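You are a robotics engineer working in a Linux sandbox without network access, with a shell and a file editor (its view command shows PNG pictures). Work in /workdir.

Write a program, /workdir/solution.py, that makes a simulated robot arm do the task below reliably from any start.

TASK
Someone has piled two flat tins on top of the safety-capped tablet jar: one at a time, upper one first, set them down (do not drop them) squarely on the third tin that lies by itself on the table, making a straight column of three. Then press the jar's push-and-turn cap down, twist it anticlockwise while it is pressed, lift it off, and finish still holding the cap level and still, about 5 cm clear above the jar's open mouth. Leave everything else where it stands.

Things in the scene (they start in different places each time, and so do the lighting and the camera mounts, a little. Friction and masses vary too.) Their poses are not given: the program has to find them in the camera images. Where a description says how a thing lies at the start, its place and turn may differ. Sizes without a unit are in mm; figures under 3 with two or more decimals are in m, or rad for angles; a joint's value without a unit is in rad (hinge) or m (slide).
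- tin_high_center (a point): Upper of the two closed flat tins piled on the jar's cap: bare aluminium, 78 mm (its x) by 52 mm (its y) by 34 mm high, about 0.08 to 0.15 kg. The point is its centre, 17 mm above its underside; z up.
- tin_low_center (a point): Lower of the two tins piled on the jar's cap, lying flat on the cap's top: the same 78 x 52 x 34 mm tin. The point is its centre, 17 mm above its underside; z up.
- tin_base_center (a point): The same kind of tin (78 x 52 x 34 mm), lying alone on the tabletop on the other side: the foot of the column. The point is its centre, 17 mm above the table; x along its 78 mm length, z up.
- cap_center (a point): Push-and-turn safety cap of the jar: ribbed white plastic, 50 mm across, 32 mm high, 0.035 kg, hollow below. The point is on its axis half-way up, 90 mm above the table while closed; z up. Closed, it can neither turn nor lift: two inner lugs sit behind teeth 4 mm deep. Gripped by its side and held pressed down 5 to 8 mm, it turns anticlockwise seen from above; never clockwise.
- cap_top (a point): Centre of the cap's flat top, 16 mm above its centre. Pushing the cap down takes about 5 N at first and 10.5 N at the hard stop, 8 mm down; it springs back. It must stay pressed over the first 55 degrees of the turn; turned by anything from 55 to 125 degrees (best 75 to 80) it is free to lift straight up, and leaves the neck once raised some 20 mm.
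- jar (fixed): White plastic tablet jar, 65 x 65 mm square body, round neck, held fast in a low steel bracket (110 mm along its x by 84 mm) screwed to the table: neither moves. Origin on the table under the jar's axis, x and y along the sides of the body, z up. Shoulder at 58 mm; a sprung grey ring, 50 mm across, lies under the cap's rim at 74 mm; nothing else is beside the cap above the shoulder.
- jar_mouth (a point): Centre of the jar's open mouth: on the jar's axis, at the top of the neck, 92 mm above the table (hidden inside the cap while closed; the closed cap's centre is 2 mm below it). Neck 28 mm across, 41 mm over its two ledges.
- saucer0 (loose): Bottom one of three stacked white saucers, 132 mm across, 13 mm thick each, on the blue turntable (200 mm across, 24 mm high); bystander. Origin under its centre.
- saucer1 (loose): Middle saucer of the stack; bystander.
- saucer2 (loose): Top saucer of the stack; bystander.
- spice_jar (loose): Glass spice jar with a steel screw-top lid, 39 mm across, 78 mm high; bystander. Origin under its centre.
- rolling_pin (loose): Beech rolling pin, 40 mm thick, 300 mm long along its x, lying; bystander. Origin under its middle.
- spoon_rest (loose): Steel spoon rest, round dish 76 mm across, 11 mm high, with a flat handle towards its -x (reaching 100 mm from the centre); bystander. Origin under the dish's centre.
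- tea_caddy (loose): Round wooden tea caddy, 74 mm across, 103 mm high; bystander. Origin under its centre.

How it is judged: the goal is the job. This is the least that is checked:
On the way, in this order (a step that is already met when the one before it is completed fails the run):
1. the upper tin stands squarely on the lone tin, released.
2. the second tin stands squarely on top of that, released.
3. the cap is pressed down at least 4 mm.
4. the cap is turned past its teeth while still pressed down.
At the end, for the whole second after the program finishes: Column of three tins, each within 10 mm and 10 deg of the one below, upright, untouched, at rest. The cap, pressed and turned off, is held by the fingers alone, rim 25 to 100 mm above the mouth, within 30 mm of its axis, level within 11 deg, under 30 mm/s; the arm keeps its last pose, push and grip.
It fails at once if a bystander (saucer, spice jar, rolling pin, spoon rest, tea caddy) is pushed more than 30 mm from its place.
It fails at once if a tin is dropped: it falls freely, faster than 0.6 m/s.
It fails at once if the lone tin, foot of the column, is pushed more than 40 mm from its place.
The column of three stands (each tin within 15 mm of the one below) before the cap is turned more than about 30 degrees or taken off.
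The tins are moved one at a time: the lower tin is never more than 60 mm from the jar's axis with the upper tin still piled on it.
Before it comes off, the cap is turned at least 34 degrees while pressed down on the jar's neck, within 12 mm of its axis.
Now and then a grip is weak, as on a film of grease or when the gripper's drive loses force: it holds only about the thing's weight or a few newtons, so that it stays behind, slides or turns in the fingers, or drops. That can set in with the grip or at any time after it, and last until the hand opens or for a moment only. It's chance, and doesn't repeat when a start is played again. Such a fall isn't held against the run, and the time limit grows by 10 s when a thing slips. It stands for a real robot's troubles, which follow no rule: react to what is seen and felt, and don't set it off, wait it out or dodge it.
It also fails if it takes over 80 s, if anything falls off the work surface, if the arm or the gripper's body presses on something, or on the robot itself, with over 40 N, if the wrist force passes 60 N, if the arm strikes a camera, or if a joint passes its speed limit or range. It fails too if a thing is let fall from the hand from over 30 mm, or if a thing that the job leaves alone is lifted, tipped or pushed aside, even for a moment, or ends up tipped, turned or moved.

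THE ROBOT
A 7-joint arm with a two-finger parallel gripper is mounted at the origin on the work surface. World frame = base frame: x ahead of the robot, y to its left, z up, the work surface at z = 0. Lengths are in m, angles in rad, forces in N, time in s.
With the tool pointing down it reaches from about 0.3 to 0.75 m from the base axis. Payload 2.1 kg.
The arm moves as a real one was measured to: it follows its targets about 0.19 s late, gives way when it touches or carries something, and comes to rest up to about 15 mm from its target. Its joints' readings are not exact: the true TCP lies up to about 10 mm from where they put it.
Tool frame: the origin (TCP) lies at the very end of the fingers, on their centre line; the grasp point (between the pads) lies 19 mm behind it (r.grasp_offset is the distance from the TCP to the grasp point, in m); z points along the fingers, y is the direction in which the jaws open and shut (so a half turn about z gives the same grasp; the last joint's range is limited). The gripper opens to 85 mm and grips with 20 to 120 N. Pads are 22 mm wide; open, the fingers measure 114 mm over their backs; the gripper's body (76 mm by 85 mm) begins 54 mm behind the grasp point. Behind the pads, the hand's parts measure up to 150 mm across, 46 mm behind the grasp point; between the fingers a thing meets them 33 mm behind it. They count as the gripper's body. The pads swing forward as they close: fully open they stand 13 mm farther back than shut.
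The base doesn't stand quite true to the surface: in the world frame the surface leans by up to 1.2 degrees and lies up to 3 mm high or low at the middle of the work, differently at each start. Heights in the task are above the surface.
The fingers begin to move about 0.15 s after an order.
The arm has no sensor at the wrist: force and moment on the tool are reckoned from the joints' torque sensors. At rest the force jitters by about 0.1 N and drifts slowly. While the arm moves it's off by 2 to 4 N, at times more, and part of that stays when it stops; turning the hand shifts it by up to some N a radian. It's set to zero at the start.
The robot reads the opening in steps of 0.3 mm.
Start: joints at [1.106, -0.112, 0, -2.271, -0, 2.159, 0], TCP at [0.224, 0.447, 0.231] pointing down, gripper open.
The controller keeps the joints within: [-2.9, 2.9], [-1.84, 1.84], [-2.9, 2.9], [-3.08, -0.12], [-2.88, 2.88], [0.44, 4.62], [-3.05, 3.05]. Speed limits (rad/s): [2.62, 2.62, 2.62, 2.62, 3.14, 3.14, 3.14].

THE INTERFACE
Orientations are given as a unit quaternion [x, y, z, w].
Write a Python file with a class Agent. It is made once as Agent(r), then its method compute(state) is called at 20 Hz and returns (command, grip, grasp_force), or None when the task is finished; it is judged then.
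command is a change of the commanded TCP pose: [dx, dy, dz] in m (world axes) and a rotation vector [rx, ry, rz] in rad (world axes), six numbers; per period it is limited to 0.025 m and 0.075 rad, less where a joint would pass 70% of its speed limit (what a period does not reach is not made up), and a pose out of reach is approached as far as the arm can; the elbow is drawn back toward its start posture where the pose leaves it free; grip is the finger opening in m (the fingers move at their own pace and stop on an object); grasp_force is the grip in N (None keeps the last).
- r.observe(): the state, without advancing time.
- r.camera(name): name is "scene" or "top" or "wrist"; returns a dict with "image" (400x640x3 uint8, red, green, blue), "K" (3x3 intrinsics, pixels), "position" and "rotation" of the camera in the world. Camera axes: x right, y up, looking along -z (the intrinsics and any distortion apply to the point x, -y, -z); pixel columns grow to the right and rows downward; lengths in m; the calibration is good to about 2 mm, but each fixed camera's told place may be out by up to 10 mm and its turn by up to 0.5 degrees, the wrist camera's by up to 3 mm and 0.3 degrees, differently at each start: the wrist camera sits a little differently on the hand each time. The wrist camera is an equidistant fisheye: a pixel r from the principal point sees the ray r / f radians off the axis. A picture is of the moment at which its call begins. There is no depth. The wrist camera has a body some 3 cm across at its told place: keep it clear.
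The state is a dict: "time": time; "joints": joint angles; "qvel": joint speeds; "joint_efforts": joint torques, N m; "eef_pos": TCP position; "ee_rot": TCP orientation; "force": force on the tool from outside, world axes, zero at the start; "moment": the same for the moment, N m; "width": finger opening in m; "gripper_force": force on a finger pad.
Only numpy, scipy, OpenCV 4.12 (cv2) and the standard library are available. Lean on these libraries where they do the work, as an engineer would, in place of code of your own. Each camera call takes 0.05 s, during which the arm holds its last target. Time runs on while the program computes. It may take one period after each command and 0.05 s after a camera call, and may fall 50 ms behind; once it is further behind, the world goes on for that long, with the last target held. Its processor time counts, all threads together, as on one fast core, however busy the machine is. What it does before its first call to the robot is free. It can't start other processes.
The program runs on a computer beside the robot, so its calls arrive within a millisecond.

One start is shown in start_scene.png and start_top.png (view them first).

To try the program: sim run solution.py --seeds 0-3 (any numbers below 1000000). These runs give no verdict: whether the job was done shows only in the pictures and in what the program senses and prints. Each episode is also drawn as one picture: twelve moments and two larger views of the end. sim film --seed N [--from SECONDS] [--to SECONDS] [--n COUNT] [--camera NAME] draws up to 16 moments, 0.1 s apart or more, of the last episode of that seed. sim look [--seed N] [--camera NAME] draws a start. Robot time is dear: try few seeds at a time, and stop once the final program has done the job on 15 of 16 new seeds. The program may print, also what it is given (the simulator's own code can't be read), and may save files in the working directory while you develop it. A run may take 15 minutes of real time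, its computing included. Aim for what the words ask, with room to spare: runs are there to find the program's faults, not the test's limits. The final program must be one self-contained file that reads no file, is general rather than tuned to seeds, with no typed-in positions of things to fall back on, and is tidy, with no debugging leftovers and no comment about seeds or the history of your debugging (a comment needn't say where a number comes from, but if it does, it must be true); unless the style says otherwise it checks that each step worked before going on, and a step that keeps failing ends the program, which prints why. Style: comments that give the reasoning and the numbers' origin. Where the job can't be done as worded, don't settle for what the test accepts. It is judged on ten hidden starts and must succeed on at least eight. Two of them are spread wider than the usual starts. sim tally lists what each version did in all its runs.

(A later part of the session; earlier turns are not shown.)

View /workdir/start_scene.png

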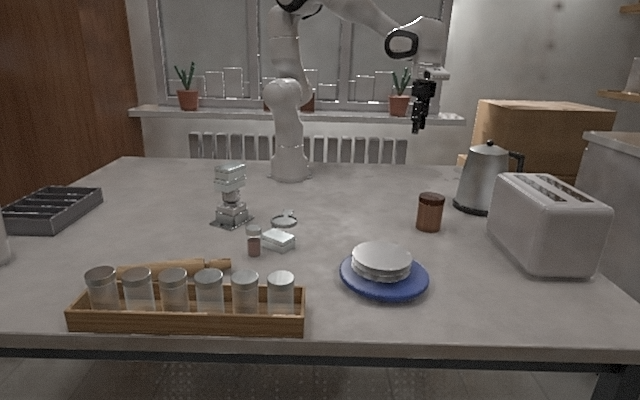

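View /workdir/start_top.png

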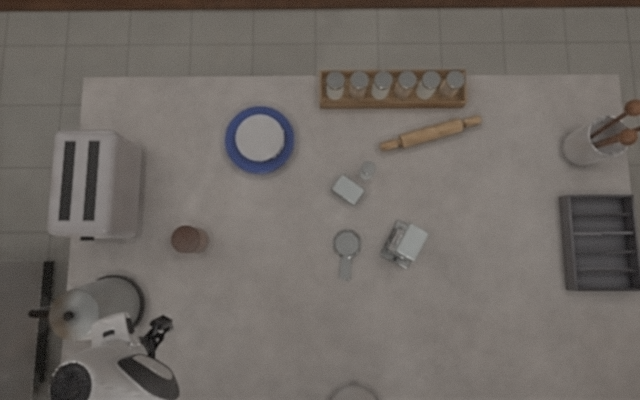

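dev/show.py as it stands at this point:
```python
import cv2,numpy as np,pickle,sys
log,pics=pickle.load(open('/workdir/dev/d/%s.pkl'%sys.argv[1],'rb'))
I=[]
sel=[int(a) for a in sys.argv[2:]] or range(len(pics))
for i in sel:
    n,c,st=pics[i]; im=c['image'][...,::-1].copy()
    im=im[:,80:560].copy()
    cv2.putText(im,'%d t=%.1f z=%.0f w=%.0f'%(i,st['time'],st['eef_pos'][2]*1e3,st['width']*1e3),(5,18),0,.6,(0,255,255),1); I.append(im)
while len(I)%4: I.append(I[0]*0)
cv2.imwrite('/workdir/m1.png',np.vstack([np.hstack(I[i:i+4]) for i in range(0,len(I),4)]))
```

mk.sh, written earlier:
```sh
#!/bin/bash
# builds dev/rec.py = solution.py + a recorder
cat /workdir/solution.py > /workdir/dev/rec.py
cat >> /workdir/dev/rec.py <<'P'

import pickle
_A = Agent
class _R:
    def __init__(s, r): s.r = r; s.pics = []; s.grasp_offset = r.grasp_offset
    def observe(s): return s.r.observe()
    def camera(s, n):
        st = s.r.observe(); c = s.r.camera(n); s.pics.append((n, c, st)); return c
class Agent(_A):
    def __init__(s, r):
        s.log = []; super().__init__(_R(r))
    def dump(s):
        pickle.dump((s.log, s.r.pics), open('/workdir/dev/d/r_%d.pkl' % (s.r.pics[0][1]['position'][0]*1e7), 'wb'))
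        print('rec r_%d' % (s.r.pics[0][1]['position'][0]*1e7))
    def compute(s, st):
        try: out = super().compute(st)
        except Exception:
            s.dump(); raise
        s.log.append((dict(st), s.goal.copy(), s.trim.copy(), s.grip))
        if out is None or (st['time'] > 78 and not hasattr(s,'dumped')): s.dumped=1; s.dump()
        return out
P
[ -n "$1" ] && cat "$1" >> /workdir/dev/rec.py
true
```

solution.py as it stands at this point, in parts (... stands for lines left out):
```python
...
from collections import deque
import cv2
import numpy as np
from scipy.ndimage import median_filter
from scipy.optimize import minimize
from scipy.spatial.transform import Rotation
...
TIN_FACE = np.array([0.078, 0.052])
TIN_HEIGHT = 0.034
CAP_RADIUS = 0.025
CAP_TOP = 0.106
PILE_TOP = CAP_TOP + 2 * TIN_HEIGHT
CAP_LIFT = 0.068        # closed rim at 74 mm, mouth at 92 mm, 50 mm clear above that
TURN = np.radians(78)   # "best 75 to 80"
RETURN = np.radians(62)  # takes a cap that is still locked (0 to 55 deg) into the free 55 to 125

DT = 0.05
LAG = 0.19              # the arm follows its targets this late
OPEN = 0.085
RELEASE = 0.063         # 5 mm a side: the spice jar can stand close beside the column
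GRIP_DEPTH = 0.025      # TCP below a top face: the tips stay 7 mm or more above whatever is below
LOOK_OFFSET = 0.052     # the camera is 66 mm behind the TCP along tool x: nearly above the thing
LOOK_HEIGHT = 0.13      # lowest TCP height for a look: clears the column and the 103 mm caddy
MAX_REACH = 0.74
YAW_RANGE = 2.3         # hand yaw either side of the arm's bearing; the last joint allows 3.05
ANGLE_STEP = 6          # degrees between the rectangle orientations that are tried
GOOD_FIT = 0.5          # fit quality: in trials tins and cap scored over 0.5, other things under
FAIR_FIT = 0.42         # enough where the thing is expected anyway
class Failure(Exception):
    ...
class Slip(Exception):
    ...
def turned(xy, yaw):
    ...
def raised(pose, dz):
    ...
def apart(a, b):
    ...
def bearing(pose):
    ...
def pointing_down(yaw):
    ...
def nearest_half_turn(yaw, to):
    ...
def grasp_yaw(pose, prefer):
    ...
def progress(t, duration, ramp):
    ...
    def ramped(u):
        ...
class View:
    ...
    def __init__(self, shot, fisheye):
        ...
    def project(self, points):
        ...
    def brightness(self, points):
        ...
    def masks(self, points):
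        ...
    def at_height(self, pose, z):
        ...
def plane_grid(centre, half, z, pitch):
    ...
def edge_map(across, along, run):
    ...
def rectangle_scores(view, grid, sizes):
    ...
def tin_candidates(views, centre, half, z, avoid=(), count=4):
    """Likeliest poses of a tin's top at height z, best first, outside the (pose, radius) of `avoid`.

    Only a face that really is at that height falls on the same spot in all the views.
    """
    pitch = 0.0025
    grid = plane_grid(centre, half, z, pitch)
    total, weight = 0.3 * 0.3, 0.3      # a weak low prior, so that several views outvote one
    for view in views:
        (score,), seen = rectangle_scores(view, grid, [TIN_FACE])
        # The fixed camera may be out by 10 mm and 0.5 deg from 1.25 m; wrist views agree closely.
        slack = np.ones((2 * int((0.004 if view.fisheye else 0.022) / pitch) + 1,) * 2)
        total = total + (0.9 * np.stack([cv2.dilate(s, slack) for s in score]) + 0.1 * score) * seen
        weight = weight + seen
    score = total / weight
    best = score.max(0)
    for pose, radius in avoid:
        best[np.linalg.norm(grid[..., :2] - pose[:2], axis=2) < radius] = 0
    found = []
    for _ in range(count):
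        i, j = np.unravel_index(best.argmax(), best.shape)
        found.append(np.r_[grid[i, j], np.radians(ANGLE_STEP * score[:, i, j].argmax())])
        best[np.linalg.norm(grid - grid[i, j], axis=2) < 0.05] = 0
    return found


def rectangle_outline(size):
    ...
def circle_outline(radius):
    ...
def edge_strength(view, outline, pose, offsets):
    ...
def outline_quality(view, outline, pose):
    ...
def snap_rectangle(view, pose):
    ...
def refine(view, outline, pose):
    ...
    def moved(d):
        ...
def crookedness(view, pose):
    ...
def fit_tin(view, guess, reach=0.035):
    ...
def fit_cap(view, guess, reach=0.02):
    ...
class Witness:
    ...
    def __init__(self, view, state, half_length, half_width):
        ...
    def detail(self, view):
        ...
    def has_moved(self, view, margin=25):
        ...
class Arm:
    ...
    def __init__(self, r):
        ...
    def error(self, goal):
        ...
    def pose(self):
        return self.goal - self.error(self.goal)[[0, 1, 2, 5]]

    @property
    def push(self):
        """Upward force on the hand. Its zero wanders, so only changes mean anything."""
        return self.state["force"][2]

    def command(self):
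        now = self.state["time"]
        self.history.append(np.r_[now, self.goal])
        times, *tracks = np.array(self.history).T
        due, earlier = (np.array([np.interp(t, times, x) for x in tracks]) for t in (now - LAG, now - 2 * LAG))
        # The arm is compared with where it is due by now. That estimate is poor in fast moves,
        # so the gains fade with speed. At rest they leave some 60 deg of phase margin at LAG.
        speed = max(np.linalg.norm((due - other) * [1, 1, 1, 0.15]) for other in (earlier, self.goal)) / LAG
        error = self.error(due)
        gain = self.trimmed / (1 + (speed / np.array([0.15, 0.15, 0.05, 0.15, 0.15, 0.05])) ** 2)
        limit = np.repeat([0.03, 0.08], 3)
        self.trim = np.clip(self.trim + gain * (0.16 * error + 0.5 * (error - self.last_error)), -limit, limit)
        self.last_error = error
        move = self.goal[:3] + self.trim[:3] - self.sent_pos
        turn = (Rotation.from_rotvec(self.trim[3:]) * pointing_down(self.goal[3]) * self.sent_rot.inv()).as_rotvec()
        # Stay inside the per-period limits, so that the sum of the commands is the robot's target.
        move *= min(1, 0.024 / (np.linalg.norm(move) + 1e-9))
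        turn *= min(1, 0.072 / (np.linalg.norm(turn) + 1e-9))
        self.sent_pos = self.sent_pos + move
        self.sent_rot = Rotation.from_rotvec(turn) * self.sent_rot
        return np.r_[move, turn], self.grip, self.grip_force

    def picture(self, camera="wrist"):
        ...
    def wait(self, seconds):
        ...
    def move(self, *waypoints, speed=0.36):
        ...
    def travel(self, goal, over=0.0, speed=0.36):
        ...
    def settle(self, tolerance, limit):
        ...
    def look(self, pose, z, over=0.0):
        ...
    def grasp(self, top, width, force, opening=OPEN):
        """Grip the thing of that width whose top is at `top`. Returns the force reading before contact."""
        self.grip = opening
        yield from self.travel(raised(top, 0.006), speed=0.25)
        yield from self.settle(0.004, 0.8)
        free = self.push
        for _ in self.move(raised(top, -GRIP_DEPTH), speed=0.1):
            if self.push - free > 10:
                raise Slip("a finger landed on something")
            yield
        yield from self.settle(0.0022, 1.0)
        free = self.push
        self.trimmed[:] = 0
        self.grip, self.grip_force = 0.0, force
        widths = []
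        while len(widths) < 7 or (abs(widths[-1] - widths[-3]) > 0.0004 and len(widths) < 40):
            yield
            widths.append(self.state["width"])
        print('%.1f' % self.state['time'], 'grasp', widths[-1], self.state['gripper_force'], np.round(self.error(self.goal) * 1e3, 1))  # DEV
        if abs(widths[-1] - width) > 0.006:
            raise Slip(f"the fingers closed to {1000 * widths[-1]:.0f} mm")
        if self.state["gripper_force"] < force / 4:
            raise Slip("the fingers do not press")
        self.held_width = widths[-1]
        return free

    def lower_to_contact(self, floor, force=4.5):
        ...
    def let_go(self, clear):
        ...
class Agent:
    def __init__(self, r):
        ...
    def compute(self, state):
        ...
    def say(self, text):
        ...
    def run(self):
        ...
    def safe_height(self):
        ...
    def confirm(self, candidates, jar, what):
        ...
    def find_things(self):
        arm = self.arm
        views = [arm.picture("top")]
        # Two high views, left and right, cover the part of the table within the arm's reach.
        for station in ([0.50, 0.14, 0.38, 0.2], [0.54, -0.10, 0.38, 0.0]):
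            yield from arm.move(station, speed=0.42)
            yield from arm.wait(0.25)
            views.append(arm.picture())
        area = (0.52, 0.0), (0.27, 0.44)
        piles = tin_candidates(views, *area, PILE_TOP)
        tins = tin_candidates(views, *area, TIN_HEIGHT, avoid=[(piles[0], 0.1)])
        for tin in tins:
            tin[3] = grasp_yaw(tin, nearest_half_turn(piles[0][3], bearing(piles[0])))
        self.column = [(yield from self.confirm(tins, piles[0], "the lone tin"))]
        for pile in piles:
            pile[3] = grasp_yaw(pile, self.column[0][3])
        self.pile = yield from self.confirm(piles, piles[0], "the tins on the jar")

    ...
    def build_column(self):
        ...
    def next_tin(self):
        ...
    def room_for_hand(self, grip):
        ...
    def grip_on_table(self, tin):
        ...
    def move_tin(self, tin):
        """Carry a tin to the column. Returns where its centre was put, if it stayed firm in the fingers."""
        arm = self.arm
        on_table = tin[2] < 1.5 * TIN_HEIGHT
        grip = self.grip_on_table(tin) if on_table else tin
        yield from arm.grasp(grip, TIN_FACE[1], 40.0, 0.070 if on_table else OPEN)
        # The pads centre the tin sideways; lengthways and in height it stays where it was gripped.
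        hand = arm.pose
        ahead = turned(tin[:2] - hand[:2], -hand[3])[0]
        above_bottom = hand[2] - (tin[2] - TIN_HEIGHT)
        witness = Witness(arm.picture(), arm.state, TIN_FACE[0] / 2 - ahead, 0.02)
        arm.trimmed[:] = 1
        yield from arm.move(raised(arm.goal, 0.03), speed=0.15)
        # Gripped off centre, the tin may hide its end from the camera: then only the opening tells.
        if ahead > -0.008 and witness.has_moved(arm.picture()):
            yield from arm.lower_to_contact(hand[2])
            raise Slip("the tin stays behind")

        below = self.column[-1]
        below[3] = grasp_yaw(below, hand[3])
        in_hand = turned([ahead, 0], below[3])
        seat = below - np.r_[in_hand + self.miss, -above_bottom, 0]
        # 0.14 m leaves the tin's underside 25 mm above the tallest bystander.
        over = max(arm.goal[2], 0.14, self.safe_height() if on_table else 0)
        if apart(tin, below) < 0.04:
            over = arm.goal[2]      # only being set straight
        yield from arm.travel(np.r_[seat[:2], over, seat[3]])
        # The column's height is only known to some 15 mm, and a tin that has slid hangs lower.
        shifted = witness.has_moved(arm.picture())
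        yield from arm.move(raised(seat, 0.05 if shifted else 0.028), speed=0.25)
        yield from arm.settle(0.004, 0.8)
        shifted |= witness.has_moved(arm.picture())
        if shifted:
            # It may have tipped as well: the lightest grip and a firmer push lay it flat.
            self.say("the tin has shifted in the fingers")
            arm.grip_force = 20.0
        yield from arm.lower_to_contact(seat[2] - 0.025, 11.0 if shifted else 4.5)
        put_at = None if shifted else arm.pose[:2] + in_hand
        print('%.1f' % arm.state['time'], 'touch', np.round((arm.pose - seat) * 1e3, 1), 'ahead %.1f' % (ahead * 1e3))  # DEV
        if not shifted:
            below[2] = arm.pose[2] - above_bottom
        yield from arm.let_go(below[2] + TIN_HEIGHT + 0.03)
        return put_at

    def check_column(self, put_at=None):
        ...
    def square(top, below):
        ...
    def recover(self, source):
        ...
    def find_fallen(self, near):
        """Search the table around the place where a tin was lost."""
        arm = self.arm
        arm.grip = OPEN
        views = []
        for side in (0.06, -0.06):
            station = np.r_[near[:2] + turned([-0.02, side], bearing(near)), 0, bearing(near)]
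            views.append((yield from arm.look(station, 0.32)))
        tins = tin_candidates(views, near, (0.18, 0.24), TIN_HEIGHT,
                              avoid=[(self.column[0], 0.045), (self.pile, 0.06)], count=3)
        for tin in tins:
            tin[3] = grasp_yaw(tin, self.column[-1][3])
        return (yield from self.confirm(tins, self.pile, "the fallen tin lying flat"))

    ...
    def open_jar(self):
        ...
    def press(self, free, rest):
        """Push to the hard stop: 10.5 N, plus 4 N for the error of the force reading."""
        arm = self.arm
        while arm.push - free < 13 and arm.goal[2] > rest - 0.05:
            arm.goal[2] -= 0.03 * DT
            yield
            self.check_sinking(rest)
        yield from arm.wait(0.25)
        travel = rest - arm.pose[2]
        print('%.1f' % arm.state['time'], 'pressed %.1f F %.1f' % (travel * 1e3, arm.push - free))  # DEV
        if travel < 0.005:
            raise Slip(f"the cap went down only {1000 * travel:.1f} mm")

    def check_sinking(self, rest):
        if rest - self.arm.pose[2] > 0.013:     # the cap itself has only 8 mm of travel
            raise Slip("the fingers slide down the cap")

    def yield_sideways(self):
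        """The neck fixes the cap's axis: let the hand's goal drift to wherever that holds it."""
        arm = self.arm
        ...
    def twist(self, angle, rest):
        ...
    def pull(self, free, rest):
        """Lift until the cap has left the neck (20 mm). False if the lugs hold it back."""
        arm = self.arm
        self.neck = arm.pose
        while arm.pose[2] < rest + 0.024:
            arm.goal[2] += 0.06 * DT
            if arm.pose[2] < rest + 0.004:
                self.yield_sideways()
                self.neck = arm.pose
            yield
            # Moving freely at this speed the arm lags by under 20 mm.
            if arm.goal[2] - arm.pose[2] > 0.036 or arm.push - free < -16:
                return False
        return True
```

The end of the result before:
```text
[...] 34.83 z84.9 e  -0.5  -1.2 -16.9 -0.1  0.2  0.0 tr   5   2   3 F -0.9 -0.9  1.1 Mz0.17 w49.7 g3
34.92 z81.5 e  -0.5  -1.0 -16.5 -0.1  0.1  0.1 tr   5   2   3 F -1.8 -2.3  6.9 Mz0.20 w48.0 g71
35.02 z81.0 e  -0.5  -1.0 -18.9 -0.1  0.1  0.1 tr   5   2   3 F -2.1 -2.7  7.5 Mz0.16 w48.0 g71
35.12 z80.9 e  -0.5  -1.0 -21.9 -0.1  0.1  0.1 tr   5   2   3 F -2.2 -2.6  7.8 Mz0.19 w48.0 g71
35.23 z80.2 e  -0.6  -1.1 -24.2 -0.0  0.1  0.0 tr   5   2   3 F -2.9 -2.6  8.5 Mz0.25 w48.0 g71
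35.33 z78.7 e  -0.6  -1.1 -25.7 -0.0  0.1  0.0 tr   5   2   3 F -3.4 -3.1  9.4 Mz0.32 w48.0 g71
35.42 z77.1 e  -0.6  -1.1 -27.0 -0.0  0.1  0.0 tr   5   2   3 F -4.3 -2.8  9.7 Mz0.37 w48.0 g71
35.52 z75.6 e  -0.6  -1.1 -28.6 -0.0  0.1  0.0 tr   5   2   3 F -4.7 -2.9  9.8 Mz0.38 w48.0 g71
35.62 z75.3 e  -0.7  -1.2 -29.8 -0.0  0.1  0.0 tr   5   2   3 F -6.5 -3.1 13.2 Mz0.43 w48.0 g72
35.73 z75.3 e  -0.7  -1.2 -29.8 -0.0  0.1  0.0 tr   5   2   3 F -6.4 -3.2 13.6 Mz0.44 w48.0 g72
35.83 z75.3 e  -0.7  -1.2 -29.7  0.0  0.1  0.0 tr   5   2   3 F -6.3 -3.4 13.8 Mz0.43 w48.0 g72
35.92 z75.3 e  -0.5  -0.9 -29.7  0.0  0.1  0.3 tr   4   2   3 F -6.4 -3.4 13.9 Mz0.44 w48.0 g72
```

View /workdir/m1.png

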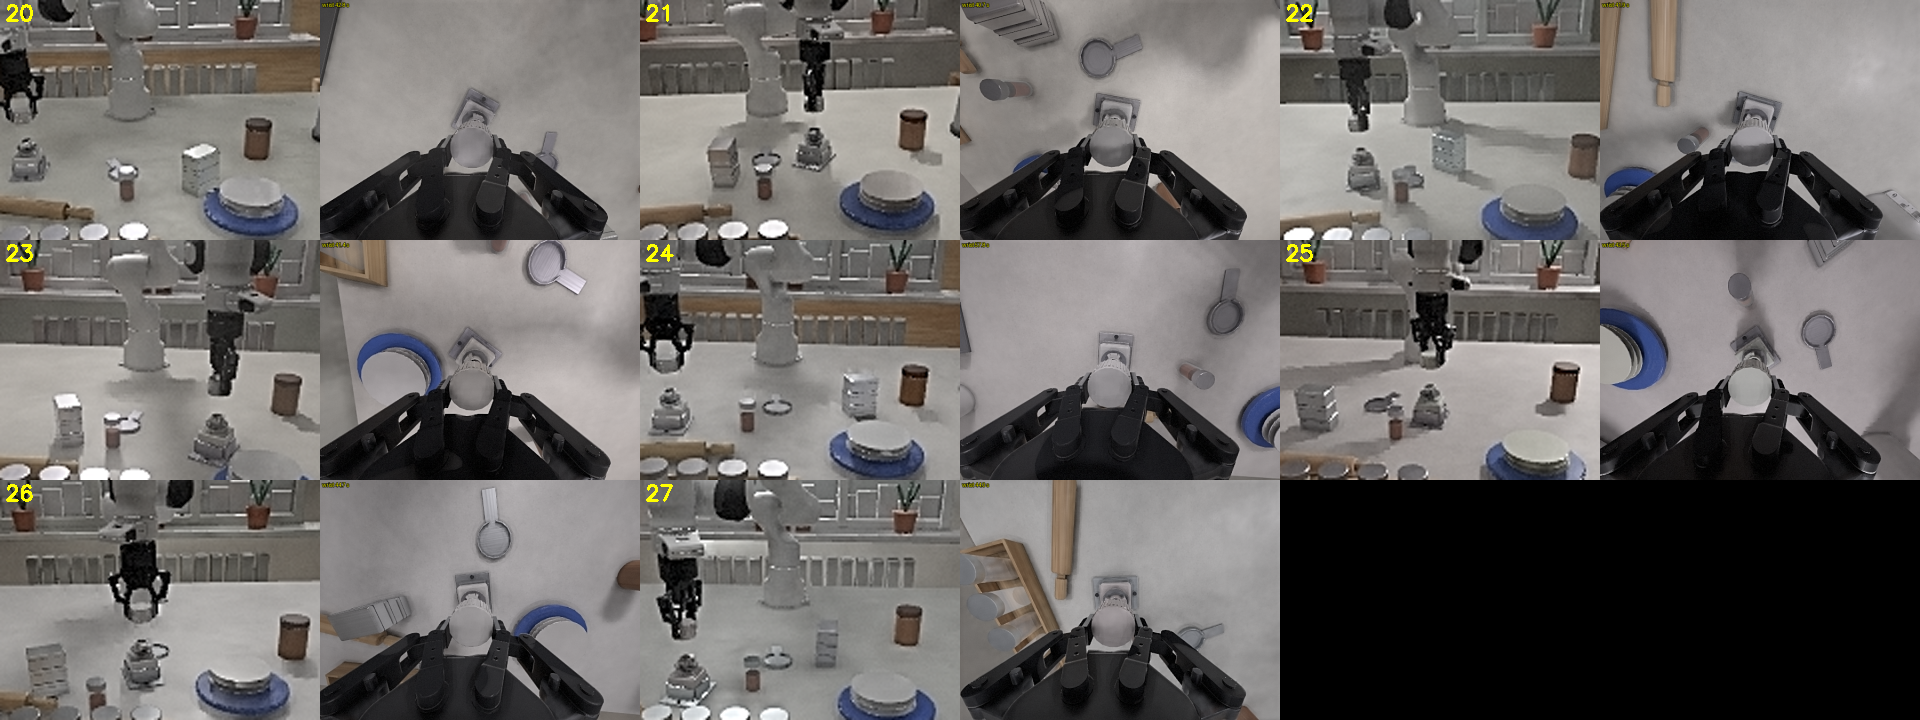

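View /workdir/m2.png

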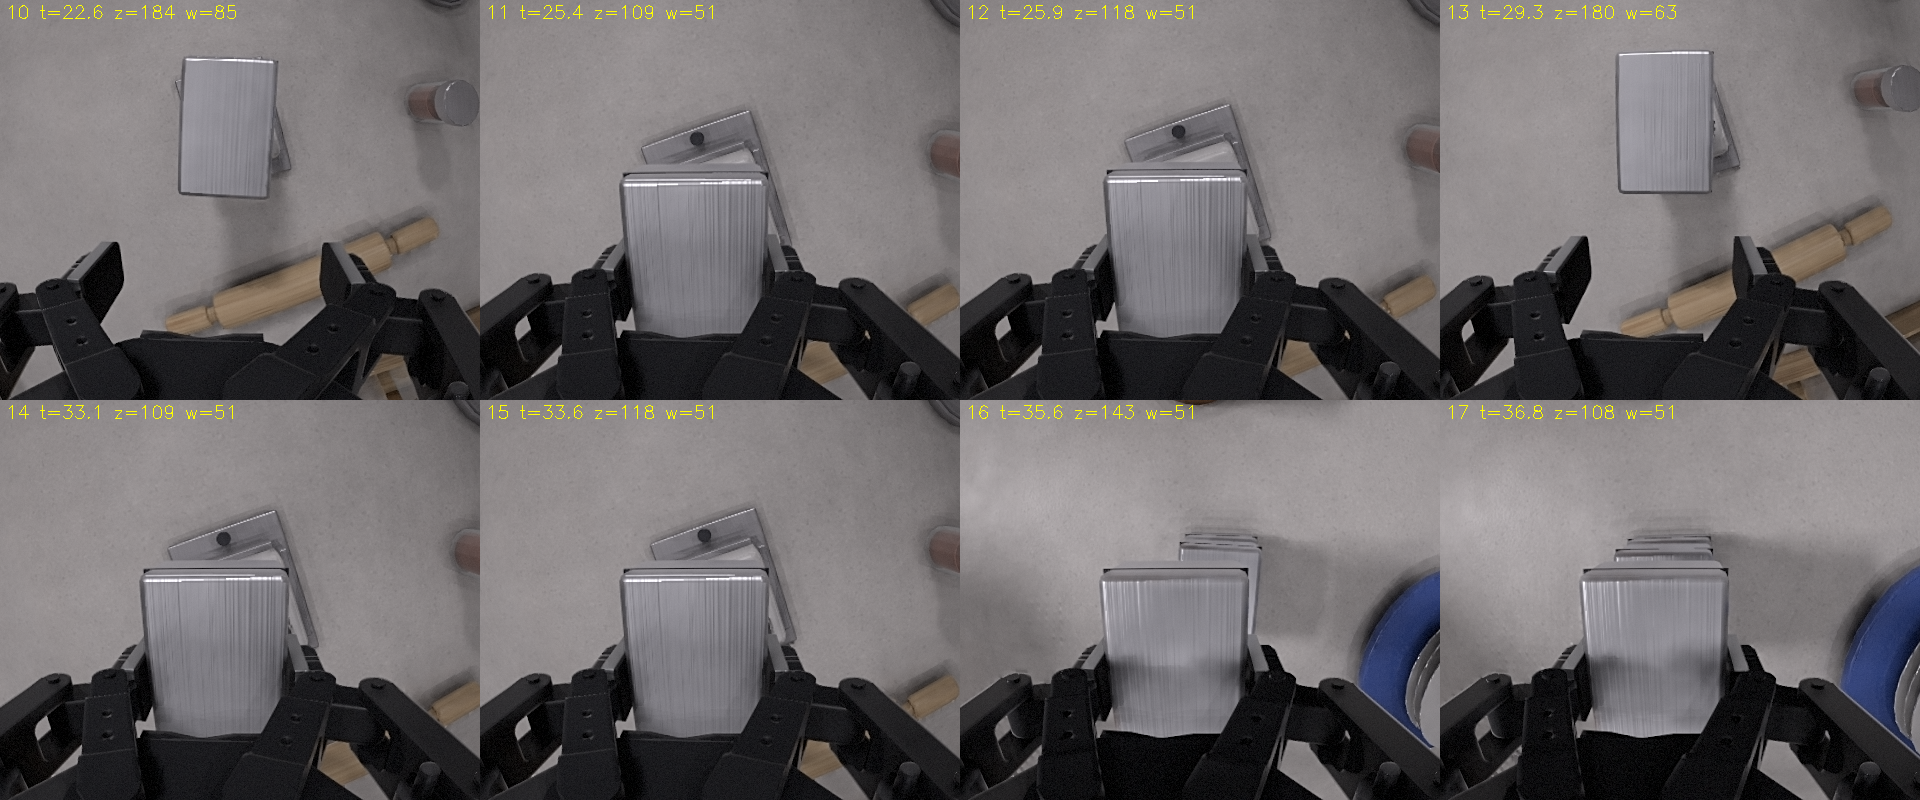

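```bash
cd /workdir; python3 - <<'E'
s=open('solution.py').read()
def rep(a,b,n=1):
    global s
    assert s.count(a)>=1,a
    s=s.replace(a,b)
rep('''    """Likeliest poses of a tin's top at height z, best first, outside the (pose, radius) of `avoid`.

    Only a face that really is at that height falls on the same spot in all the views.
''','''    """Likeliest poses of a tin's top at height z, best first, and their scores.

    Only a face that really is at that height falls on the same spot in all the views.
    `avoid` lists (pose, radius) of places that are known to be something else.
''')
rep("    found = []\n    for _ in range(count)","    found, scores = [], []\n    for _ in range(count)")
rep("        best[np.linalg.norm(grid - grid[i, j], axis=2) < 0.05] = 0\n    return found","        scores.append(best[i, j])\n        best[np.linalg.norm(grid - grid[i, j], axis=2) < 0.05] = 0\n    return found, scores")
rep('''        piles = tin_candidates(views, *area, PILE_TOP)
        tins = tin''','''        piles, scores = tin_candidates(views, *area, PILE_TOP)
        if scores[0] - scores[1] < 0.08:
            # The way to the lone tin leads past the pile, so any doubt about that is settled first.
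            for pile in piles:
                pile[3] = grasp_yaw(pile, arm.goal[3])
            piles = [(yield from self.confirm(piles, piles[0], "the tins on the jar"))]
        tins, _ = tin''')
rep('''        tins = tin_candidates(views, near, (0.18, 0.24), TIN_HEIGHT,
                              avoid''','''        tins, _ = tin_candidates(views, near, (0.18, 0.24), TIN_HEIGHT,
                                 avoid''')
rep("RETURN = np.radians(62)  #","RETURN = np.radians(66)  #")
rep('''    def command(self):''','''    @property
    def weak(self):
        return self.state["gripper_force"] < self.grip_force / 4

    def command(self):''')
rep('''        if self.state["gripper_force"] < force / 4:
''','''        if self.weak:
''')
rep('''        if ahead > -0.008 and witness.has_moved(arm.picture()):
            yield from arm.lower_to_contact(hand[2])
''','''        if arm.weak or (ahead > -0.008 and witness.has_moved(arm.picture())):
            yield from arm.lower_to_contact(hand[2], 2.5)   # gently: the cap gives way at 5 N
''')
rep('''    def check_sinking(self, rest):
''','''    def check_grip(self, rest):
        if self.arm.weak:
            raise Slip("the grip on the cap has gone weak")
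''')
rep("check_sinking","check_grip")
rep('''            yield
            # Moving freely''','''            yield
            if arm.weak:
                arm.goal[2] = arm.pose[2]
                yield from arm.lower_to_contact(rest + 0.002, 2.5)
                raise Slip("the grip on the cap has gone weak")
            # Moving freely''')
open('solution.py','w').write(s)
E
cat > dev/t7.py <<'E'
import sys;sys.path.insert(0,'.')
from solution import *
import pickle,glob
for f in sorted(glob.glob('dev/d/r_*')):
    pics=pickle.load(open(f,'rb'))[1]
    V=[View(p[1],p[0]=='wrist') for p in pics[:3]]; area=(0.52,0.0),(0.27,0.44); out=[]
    for k,W in enumerate((V,V[:1],V[:2],V[::2])):
        P,s=tin_candidates(W,*area,PILE_TOP)
        if k==0: p0=P[0]
        T,t=tin_candidates(W,*area,TIN_HEIGHT,avoid=[(p0,.1)])
        if k==0: t0=T[0]
        rk=lambda C,c:([i for i,x in enumerate(C) if apart(x,c)<.04]+[9])[0]
        out.append('P%d %.2f/%.2f T%d %.2f/%.2f'%(rk(P,p0),s[0],s[1],rk(T,t0),t[0],t[1]))
    print(f[6:15],' | '.join(out))
E
python3 dev/t7.py
```

```text
r_3790029 P0 0.62/0.43 T0 0.62/0.48 | P0 0.55/0.52 T0 0.54/0.47 | P0 0.59/0.51 T0 0.61/0.49 | P0 0.61/0.48 T0 0.58/0.49
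r_3932779 P0 0.65/0.42 T0 0.61/0.49 | P0 0.63/0.49 T0 0.54/0.49 | P0 0.65/0.51 T0 0.60/0.51 | P0 0.66/0.41 T0 0.59/0.52
r_4014147 P0 0.65/0.42 T0 0.60/0.49 | P0 0.62/0.51 T0 0.54/0.48 | P0 0.63/0.47 T0 0.59/0.51 | P0 0.64/0.47 T0 0.56/0.48
r_4089109 P0 0.64/0.42 T0 0.63/0.50 | P0 0.58/0.53 T0 0.54/0.49 | P0 0.62/0.52 T0 0.60/0.52 | P0 0.63/0.44 T0 0.61/0.51
r_4101871 P0 0.63/0.45 T0 0.69/0.50 | P0 0.58/0.58 T0 0.63/0.48 | P0 0.58/0.42 T0 0.64/0.50 | P0 0.63/0.56 T0 0.69/0.51
r_4143278 P0 0.60/0.49 T0 0.63/0.49 | P1 0.50/0.49 T0 0.55/0.49 | P0 0.58/0.51 T0 0.60/0.50 | P0 0.54/0.50 T0 0.61/0.51
r_4178055 P0 0.62/0.44 T0 0.70/0.52 | P0 0.59/0.57 T0 0.65/0.51 | P0 0.64/0.44 T0 0.66/0.54 | P0 0.58/0.54 T0 0.71/0.52
r_4228127 P0 0.62/0.44 T0 0.64/0.51 | P1 0.55/0.55 T0 0.61/0.50 | P0 0.59/0.42 T0 0.60/0.50 | P0 0.60/0.53 T0 0.65/0.51
r_4269995 P0 0.66/0.43 T0 0.61/0.50 | P0 0.58/0.50 T0 0.53/0.48 | P0 0.65/0.51 T0 0.60/0.52 | P0 0.62/0.49 T0 0.58/0.49
r_4340429 P0 0.54/0.49 T0 0.58/0.47 | P0 0.51/0.50 T0 0.57/0.47 | P1 0.50/0.50 T0 0.56/0.49 | P0 0.54/0.49 T0 0.57/0.49
r_4376621 P0 0.60/0.44 T0 0.65/0.50 | P0 0.61/0.57 T0 0.61/0.49 | P0 0.62/0.41 T0 0.60/0.52 | P0 0.59/0.55 T0 0.66/0.51
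r_4511773 P0 0.66/0.49 T0 0.64/0.48 | P0 0.55/0.54 T0 0.61/0.46 | P0 0.61/0.49 T0 0.63/0.50 | P0 0.63/0.51 T0 0.63/0.48
```

```bash
cd /workdir; (cat dev/inject.py; cat <<'E'
PLAN={4376621:{2:(1.6,0.3)}, 4089109:{1:(0.85,0.3)}, 4511773:{2:(1.0,0.3)}}
_tw=_A.twist; _hm=Witness.has_moved; FL={}
def tw(s,angle,rest):
    key=int(s.arm.r.pics[0][1]['position'][0]*1e7)
    if key==4269995 and not FL.get('t'): FL['t']=1; angle=0.4
    if key==4269995 or key==4511773: FL.setdefault('w',1)
    yield from _tw(s,angle,rest)
def hm(s,v):
    out=_hm(s,v)
    if FL.get('w')==1: FL['w']=0; print('INJECT witness'); return True
    return out
_A.twist=tw; Witness.has_moved=hm
E
) > dev/inj2.py; dev/mk.sh dev/inj2.py; sim run dev/rec.py --seeds 8,9,21,22 | grep -v 'witness 0'
```

```text
seed 8: stopped at 35.39 s: the force at the wrist passed 60 N (35.39 s, 1.29 s of it while the program computed)
  peaks (forces smoothed over 0.04 s; joint_speed as a share of its limit): {'wrist_N': 60.22, 'joint_speed': 0.53}
  printed:
       tin [ 549.3 -290.4   30.2] yaw 59.7 q 0.63 off 0.9
       tin [397.8 189.4 168.7] yaw 19.2 q 0.65 off -1.5
    12.2 grasp 0.051376 50.19800126552582 [ 0.1  0.2 -0.6  0.3  0.3 -1.2]
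    17.3 touch [-0.5  0.4  1.2  3.5] ahead 0.1
       tin [ 552.  -294.    65.4] yaw 59.7 q 0.65 off -0.2
     19.1 s  tin 2 is 4.1 mm and 0.0 deg from the one below
       tin [397.4 188.2 134. ] yaw 9.8 q 0.58 off -1.4
    25.3 grasp 0.051376 49.3348503112793 [-0.   0.1 -0.6  0.4  0.8  0.1]
     26.0 s  slip: it left the fingers
       tin [394.2 187.3 110.1] yaw 20.0 q 0.59 off -24.8
       tin [400.2 313.   28.3] yaw -0.4 q 0.66 off -0.8
     35.3 s  slip: a finger landed on something
seed 9: ran (65.74 s, 1.39 s of it while the program computed)
  peaks (forces smoothed over 0.04 s; joint_speed as a share of its limit): {'wrist_N': 23.77, 'joint_speed': 0.52}
  printed:
       tin [578.4 177.   25.8] yaw 147.4 q 0.73 off -3.5
       tin [ 610.5 -120.   172.9] yaw 6.7 q 0.73 off 2.7
    11.6 grasp 0.051376 49.8402464389801 [-0.2  0.1  0.7  0.7  1.7 -0.9]
    16.1 touch [-0.1 -0.3  1.1  2.2] ahead -0.2
       tin [579.7 175.7  61.4] yaw 147.4 q 0.77 off -1.9
     18.1 s  tin 2 is 1.7 mm and 0.0 deg from the one below
       tin [ 607.6 -119.6  142.4] yaw 11.4 q 0.72 off 4.8
    22.9 grasp 0.051376 48.728517293930054 [-0.2 -0.   0.5  0.3  1.6 -1.7]
    27.0 touch [0.9 0.3 2.5 1.8] ahead -0.2
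       tin [582.  175.9  99.9] yaw 147.8 q 0.77 off -0.2
     29.0 s  tin 3 is 2.3 mm and 0.4 deg from the one below
       cap [ 606.5 -124.4  107.5] q 0.69 off -2.3
    33.8 grasp 0.047658 73.08741803073644 [-1.   0.1 -1.1  1.2  4.3 -1.3]
    35.3 pressed 8.5 F 14.7
    36.4 twisted 21.2 [-7.3 -0.5 16.2] down 8.6
     37.7 s  slip: the cap is still locked
       cap [ 606.5 -123.5  104.1] q 0.70 off -4.6
    43.3 grasp 0.047658 73.97793663016003 [-3.1  0.5  0.2  0.6  4.7 -0.4]
    44.7 pressed 4.5 F 14.5
     44.7 s  slip: the cap went down only 4.5 mm
       cap [ 606.5 -123.7  103.9] q 0.69 off -2.4
    49.7 grasp 0.047658 73.52367316139862 [-2.1  0.3  0.5 -0.8  2.8  0.3]
     51.1 s  slip: the fingers slide down the cap
       cap [ 606.7 -124.1  104.1] q 0.69 off -1.0
    56.0 grasp 0.047658 73.61928510130383 [-1.8  0.3  0.5 -0.3  2.3  1. ]
    57.4 pressed 4.5 F 15.7
     57.4 s  slip: the cap went down only 4.5 mm
       cap [ 606.9 -124.4  104. ] q 0.73 off -0.6
    62.1 grasp 0.047658 73.50655323767569 [-1.4  0.3  0.5  1.3  1.5  0.6]
    63.5 pressed 4.5 F 15.6
     63.5 s  slip: the cap went down only 4.5 mm
     64.4 s  giving up: the cap will not come off
    rec r_4269995
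seed 21: ran (32.42 s, 1.77 s of it while the program computed)
  peaks (forces smoothed over 0.04 s; joint_speed as a share of its limit): {'wrist_N': 8.59, 'joint_speed': 0.53}
  printed:
       tin [544.8 -90.   29.2] yaw 173.3 q 0.80 off 0.0
       tin [450.3 147.2 176.9] yaw 139.2 q 0.85 off 6.7
    11.2 grasp 0.051376 49.95074987411499 [-0.1 -0.4 -0.8 -1.8 -0.5  0.6]
    15.3 touch [-0.5  0.4 10.   1.3] ahead 0.2
       tin [543.9 -92.3  64.6] yaw 172.9 q 0.81 off -9.6
     17.3 s  tin 2 is 2.3 mm and 0.4 deg from the one below
       tin [449.8 141.3 139.3] yaw 141.2 q 0.80 off -0.3
    22.6 grasp 0.051376 49.29164528846741 [ 0.  -0.  -0.5 -0.5  1.3 -2.3]
    INJECT 23.6 [0.461 0.107 0.15 ]
     24.1 s  slip: it left the fingers
       tin [542.3 -89.6  81.7] yaw 172.5 q 0.53 off -26.4
       tin [544.3 -91.   63.9] yaw 172.4 q 0.78 off -9.6
       tin [537.7 -32.8  23. ] yaw 171.0 q 0.69 off -6.3
     31.0 s  giving up: the fallen tin lies too near the jar or the column to be gripped
    rec r_4511773
seed 22: ran (22.48 s, 1.53 s of it while the program computed)
  peaks (forces smoothed over 0.04 s; joint_speed as a share of its limit): {'wrist_N': 2.76, 'joint_speed': 0.43}
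  printed:
       tin [431.3  95.8  20. ] yaw 52.9 q 0.83 off -9.2
       tin [ 505.4 -137.9  167.7] yaw 4.6 q 0.84 off -2.6
    12.3 grasp 0.051376 49.94052350521088 [-0.   0.4 -0.2  2.   0.5 -1.7]
    INJECT 13.2 [ 0.504 -0.129  0.178]
     13.7 s  slip: it left the fingers
       tin [431.4  93.8  28.9] yaw 53.4 q 0.73 off -30.3
       tin [430.5  93.8  23. ] yaw 53.3 q 0.84 off -1.5
       tin [503.3 -73.   46.3] yaw 6.2 q 0.57 off 17.9
     21.0 s  giving up: the fallen tin lies too near the jar or the column to be gripped
    rec r_4089109
seed 8 drawn, picture: /workdir/pics/film_33_8.png
seed 9 drawn, picture: /workdir/pics/film_33_9.png
seed 21 drawn, picture: /workdir/pics/film_33_21.png
seed 22 drawn, picture: /workdir/pics/film_33_22.png
4 run
```

```bash
cd /workdir; sim film --seed 8 --from 25.3 --to 26.8 --n 12 --camera wrist; sim film --seed 8 --from 33 --to 35.4 --n 4 --camera scene;  python3 dev/show.py r_4511773 -4 -3 -2 -1; cp m1.png m2.png; python3 dev/show.py r_4089109 -4 -3 -2 -1; python3 -c "
import cv2,numpy as np
cv2.imwrite('m1.png',np.vstack([cv2.imread('m2.png'),cv2.imread('m1.png')]))"; ls -t pics | head -3
```

View /workdir/pics/film_33_8.png

View /workdir/m1.png

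```text
picture: /workdir/pics/part_1_8.png
picture: /workdir/pics/part_2_8.png
part_2_8.png
part_1_8.png
film_33_22.png
```

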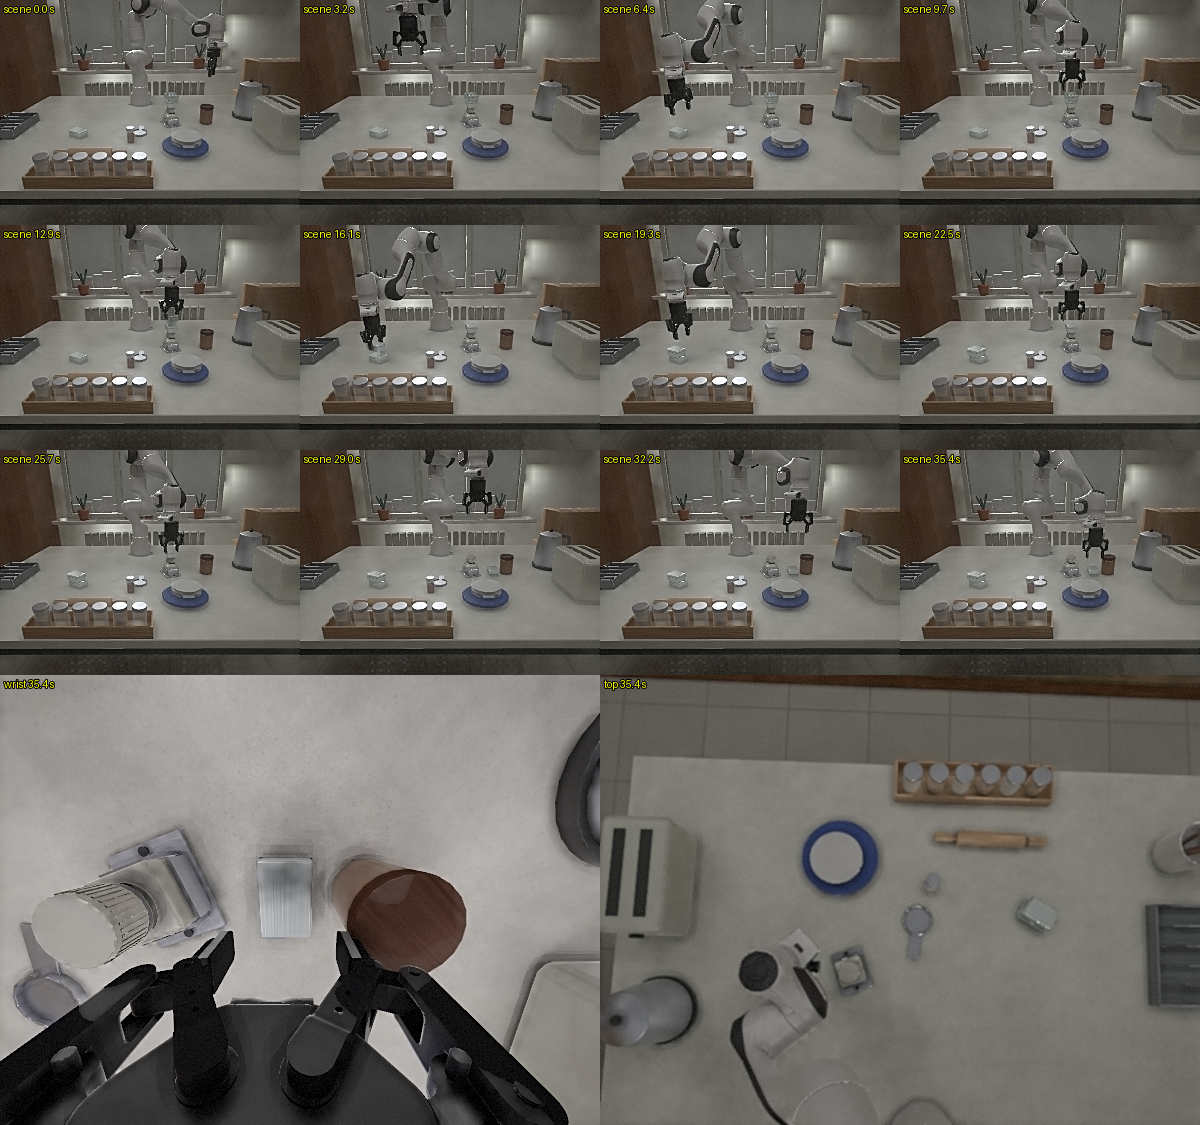

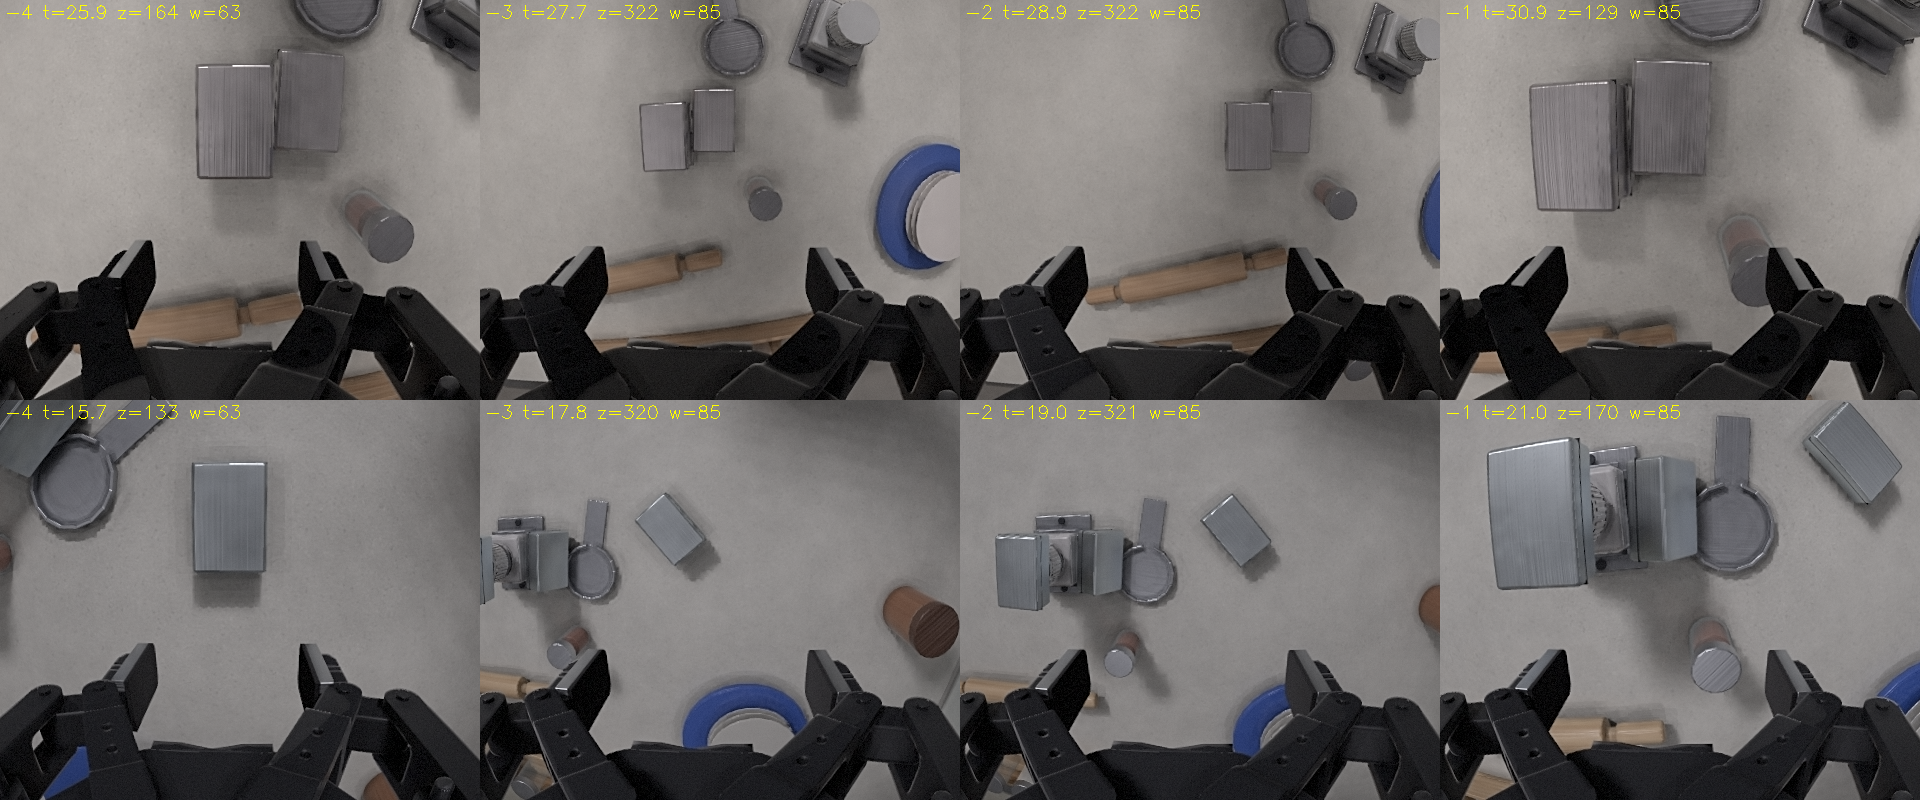

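View /workdir/pics/part_1_8.png

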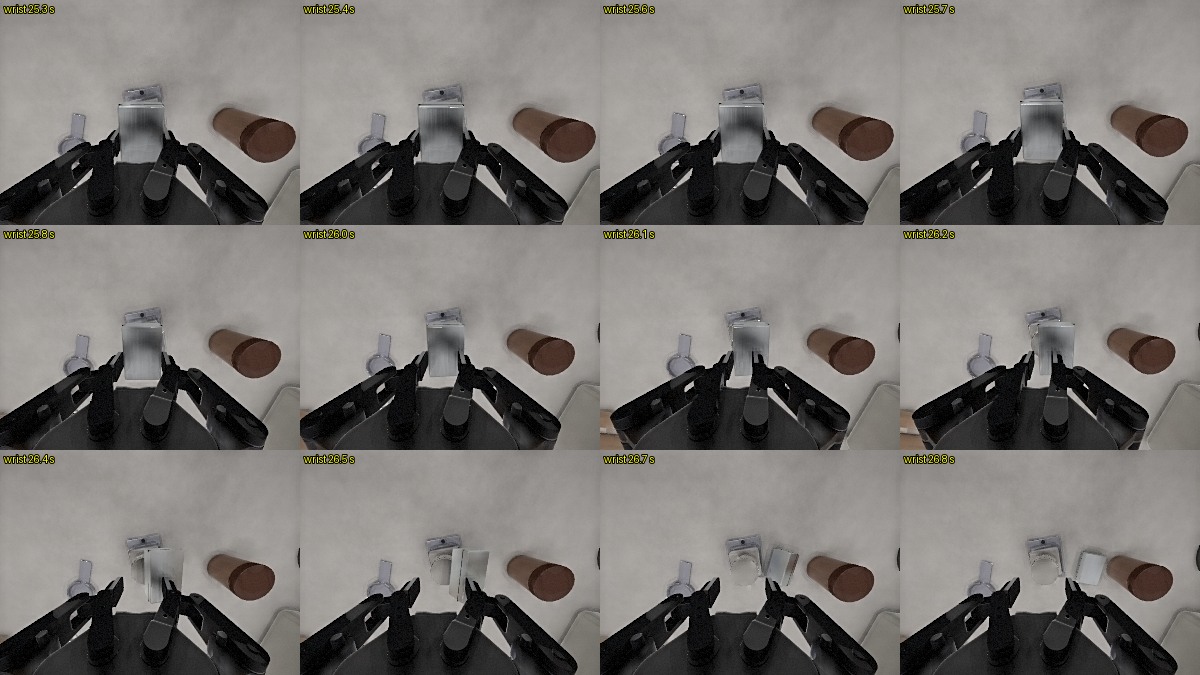

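```bash
cd /workdir; cat > dev/t8.py <<'E'
import sys;sys.path.insert(0,'.')
from solution import *
import pickle,glob
def side_error(view,state):
    x,y=np.meshgrid(np.linspace(-0.006,0.006,7),np.arange(0.034,0.052,0.0002))
    hand=Rotation.from_quat(state['ee_rot']); e=[]
    for side in (1,-1):
        pts=np.dstack([x,side*y,np.full_like(x,-0.013)])
        g=view.brightness(hand.apply(pts.reshape(-1,3)).reshape(pts.shape)+state['eef_pos'])
        e.append(np.median(y[np.diff(g,axis=0).argmin(0),0]))
    return np.round([(e[0]-e[1])/2*1e3,(e[0]+e[1])*1e3],1)
def find_disc(views,centre,radius,z,half):
    pitch=0.002; grid=plane_grid(centre,half,z,pitch)
    n=round(radius/pitch)+2; y,x=np.mgrid[-n:n+1,-n:n+1]; r2=x*x+y*y+1e-9
    ring=np.clip(1.5-np.abs(np.sqrt(r2)-radius/pitch),0,1); ring/=ring.sum()
    tot=0;w=0.3
    for v in views:
        gy,gx=np.gradient(cv2.GaussianBlur(v.brightness(grid),(0,0),0.7)); p=gx*gx+gy*gy+0.015**2
        s=cv2.filter2D((gx*gx-gy*gy)/p,-1,ring*(x*x-y*y)/r2)+cv2.filter2D(2*gx*gy/p,-1,ring*2*x*y/r2)
        seen=cv2.blur(v.masks(grid)[0],(2*n+1,)*2)>0.7
        tot=tot+cv2.dilate(s,np.ones((3,3)))*seen; w=w+seen
    s=tot/w; i=np.unravel_index(s.argmax(),s.shape); b=s.max(); s[np.linalg.norm(grid-grid[i],axis=2)<.05]=0
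    return '(%4.0f,%4.0f) %.2f/%.2f'%(*grid[i][:2]*1e3,b,s.max())
for f in sorted(glob.glob('dev/d/r_*')):
    pics=pickle.load(open(f,'rb'))[1]
    V=[View(p[1],True) for p in pics[1:5]]
    print(f[6:15],*[side_error(v,p[2]) for v,p in zip(V,pics[1:5])],*[find_disc(V[:2],(.55,.1),r,z,(.3,.45)) for r,z in ((.0195,.078),(.037,.103),(.066,.063))])
E
python3 dev/t8.py
```

```text
r_3790029 [ 1.1 85.4] [ 1.1 85.4] [ 1.2 85.6] [ 1.2 85.6] ( 586,  34) 0.59/0.32 ( 444, 426) 0.59/0.32 ( 680, 292) 0.49/0.24
r_3932779 [-1.6 84.4] [-1.6 84.4] [-1.6 84.4] [-1.6 84.4] ( 654, -36) 0.58/0.32 ( 352, 374) 0.72/0.30 ( 728, 220) 0.31/0.25
r_4014147 [ 2.4 84.4] [ 2.5 84.6] [ 2.5 84.6] [ 2.6 84.4] ( 582, -50) 0.58/0.37 ( 378, 396) 0.66/0.29 ( 708, 240) 0.61/0.23
r_4089109 [-0.1 84.2] [ 0.  84.4] [-0.2 84.4] [-0.1 84.2] ( 614, -22) 0.54/0.35 ( 466, 440) 0.63/0.32 ( 712, 260) 0.54/0.32
r_4101871 [ 0.2 86.8] [ 0.1 86.6] [ 0.1 86.6] [ 0.1 86.6] ( 640, -38) 0.59/0.33 ( 396, 414) 0.65/0.36 ( 630, 190) 0.24/0.19
r_4143278 [ 0.4 85.6] [ 0.3 85.8] [ 0.2 85.6] [ 0.3 85.8] ( 638,   8) 0.58/0.35 ( 406, 358) 0.60/0.32 ( 716, 276) 0.62/0.27
r_4178055 [-0.6 86. ] [-0.5 85.8] [-0.5 85.8] [-0.5 85.8] ( 706,  44) 0.56/0.36 ( 500, 454) 0.51/0.40 ( 668, 280) 0.66/0.29
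r_4228127 [ 2.2 85.2] [ 2.2 85.2] [ 2.1 85.4] [ 2.  85.2] ( 624, -34) 0.64/0.34 ( 356, 416) 0.67/0.37 ( 740, 260) 0.53/0.23
r_4269995 [-0.9 85.4] [-0.9 85.4] [-0.9 85.4] [-1.  85.6] ( 672,  -2) 0.39/0.35 ( 448, 416) 0.67/0.32 ( 712, 288) 0.59/0.24
r_4340429 [ 1.  85.2] [ 0.9 85.8] [ 1.  85.6] [ 0.8 85.2] ( 768, -70) 0.55/0.35 ( 494, 402) 0.64/0.39 ( 682, 226) 0.65/0.27
r_4376621 [ 1.3 85.4] [ 1.3 85.4] [ 1.3 85.4] [ 1.3 85.4] ( 632, -22) 0.60/0.39 ( 392, 380) 0.61/0.32 ( 684, 222) 0.61/0.29
r_4511773 [ 0.2 85.6] [ 0.1 85.4] [ 0.2 85.6] [ 0.3 85.4] ( 644,   8) 0.65/0.44 ( 378, 424) 0.71/0.33 ( 712, 278) 0.47/0.27
```

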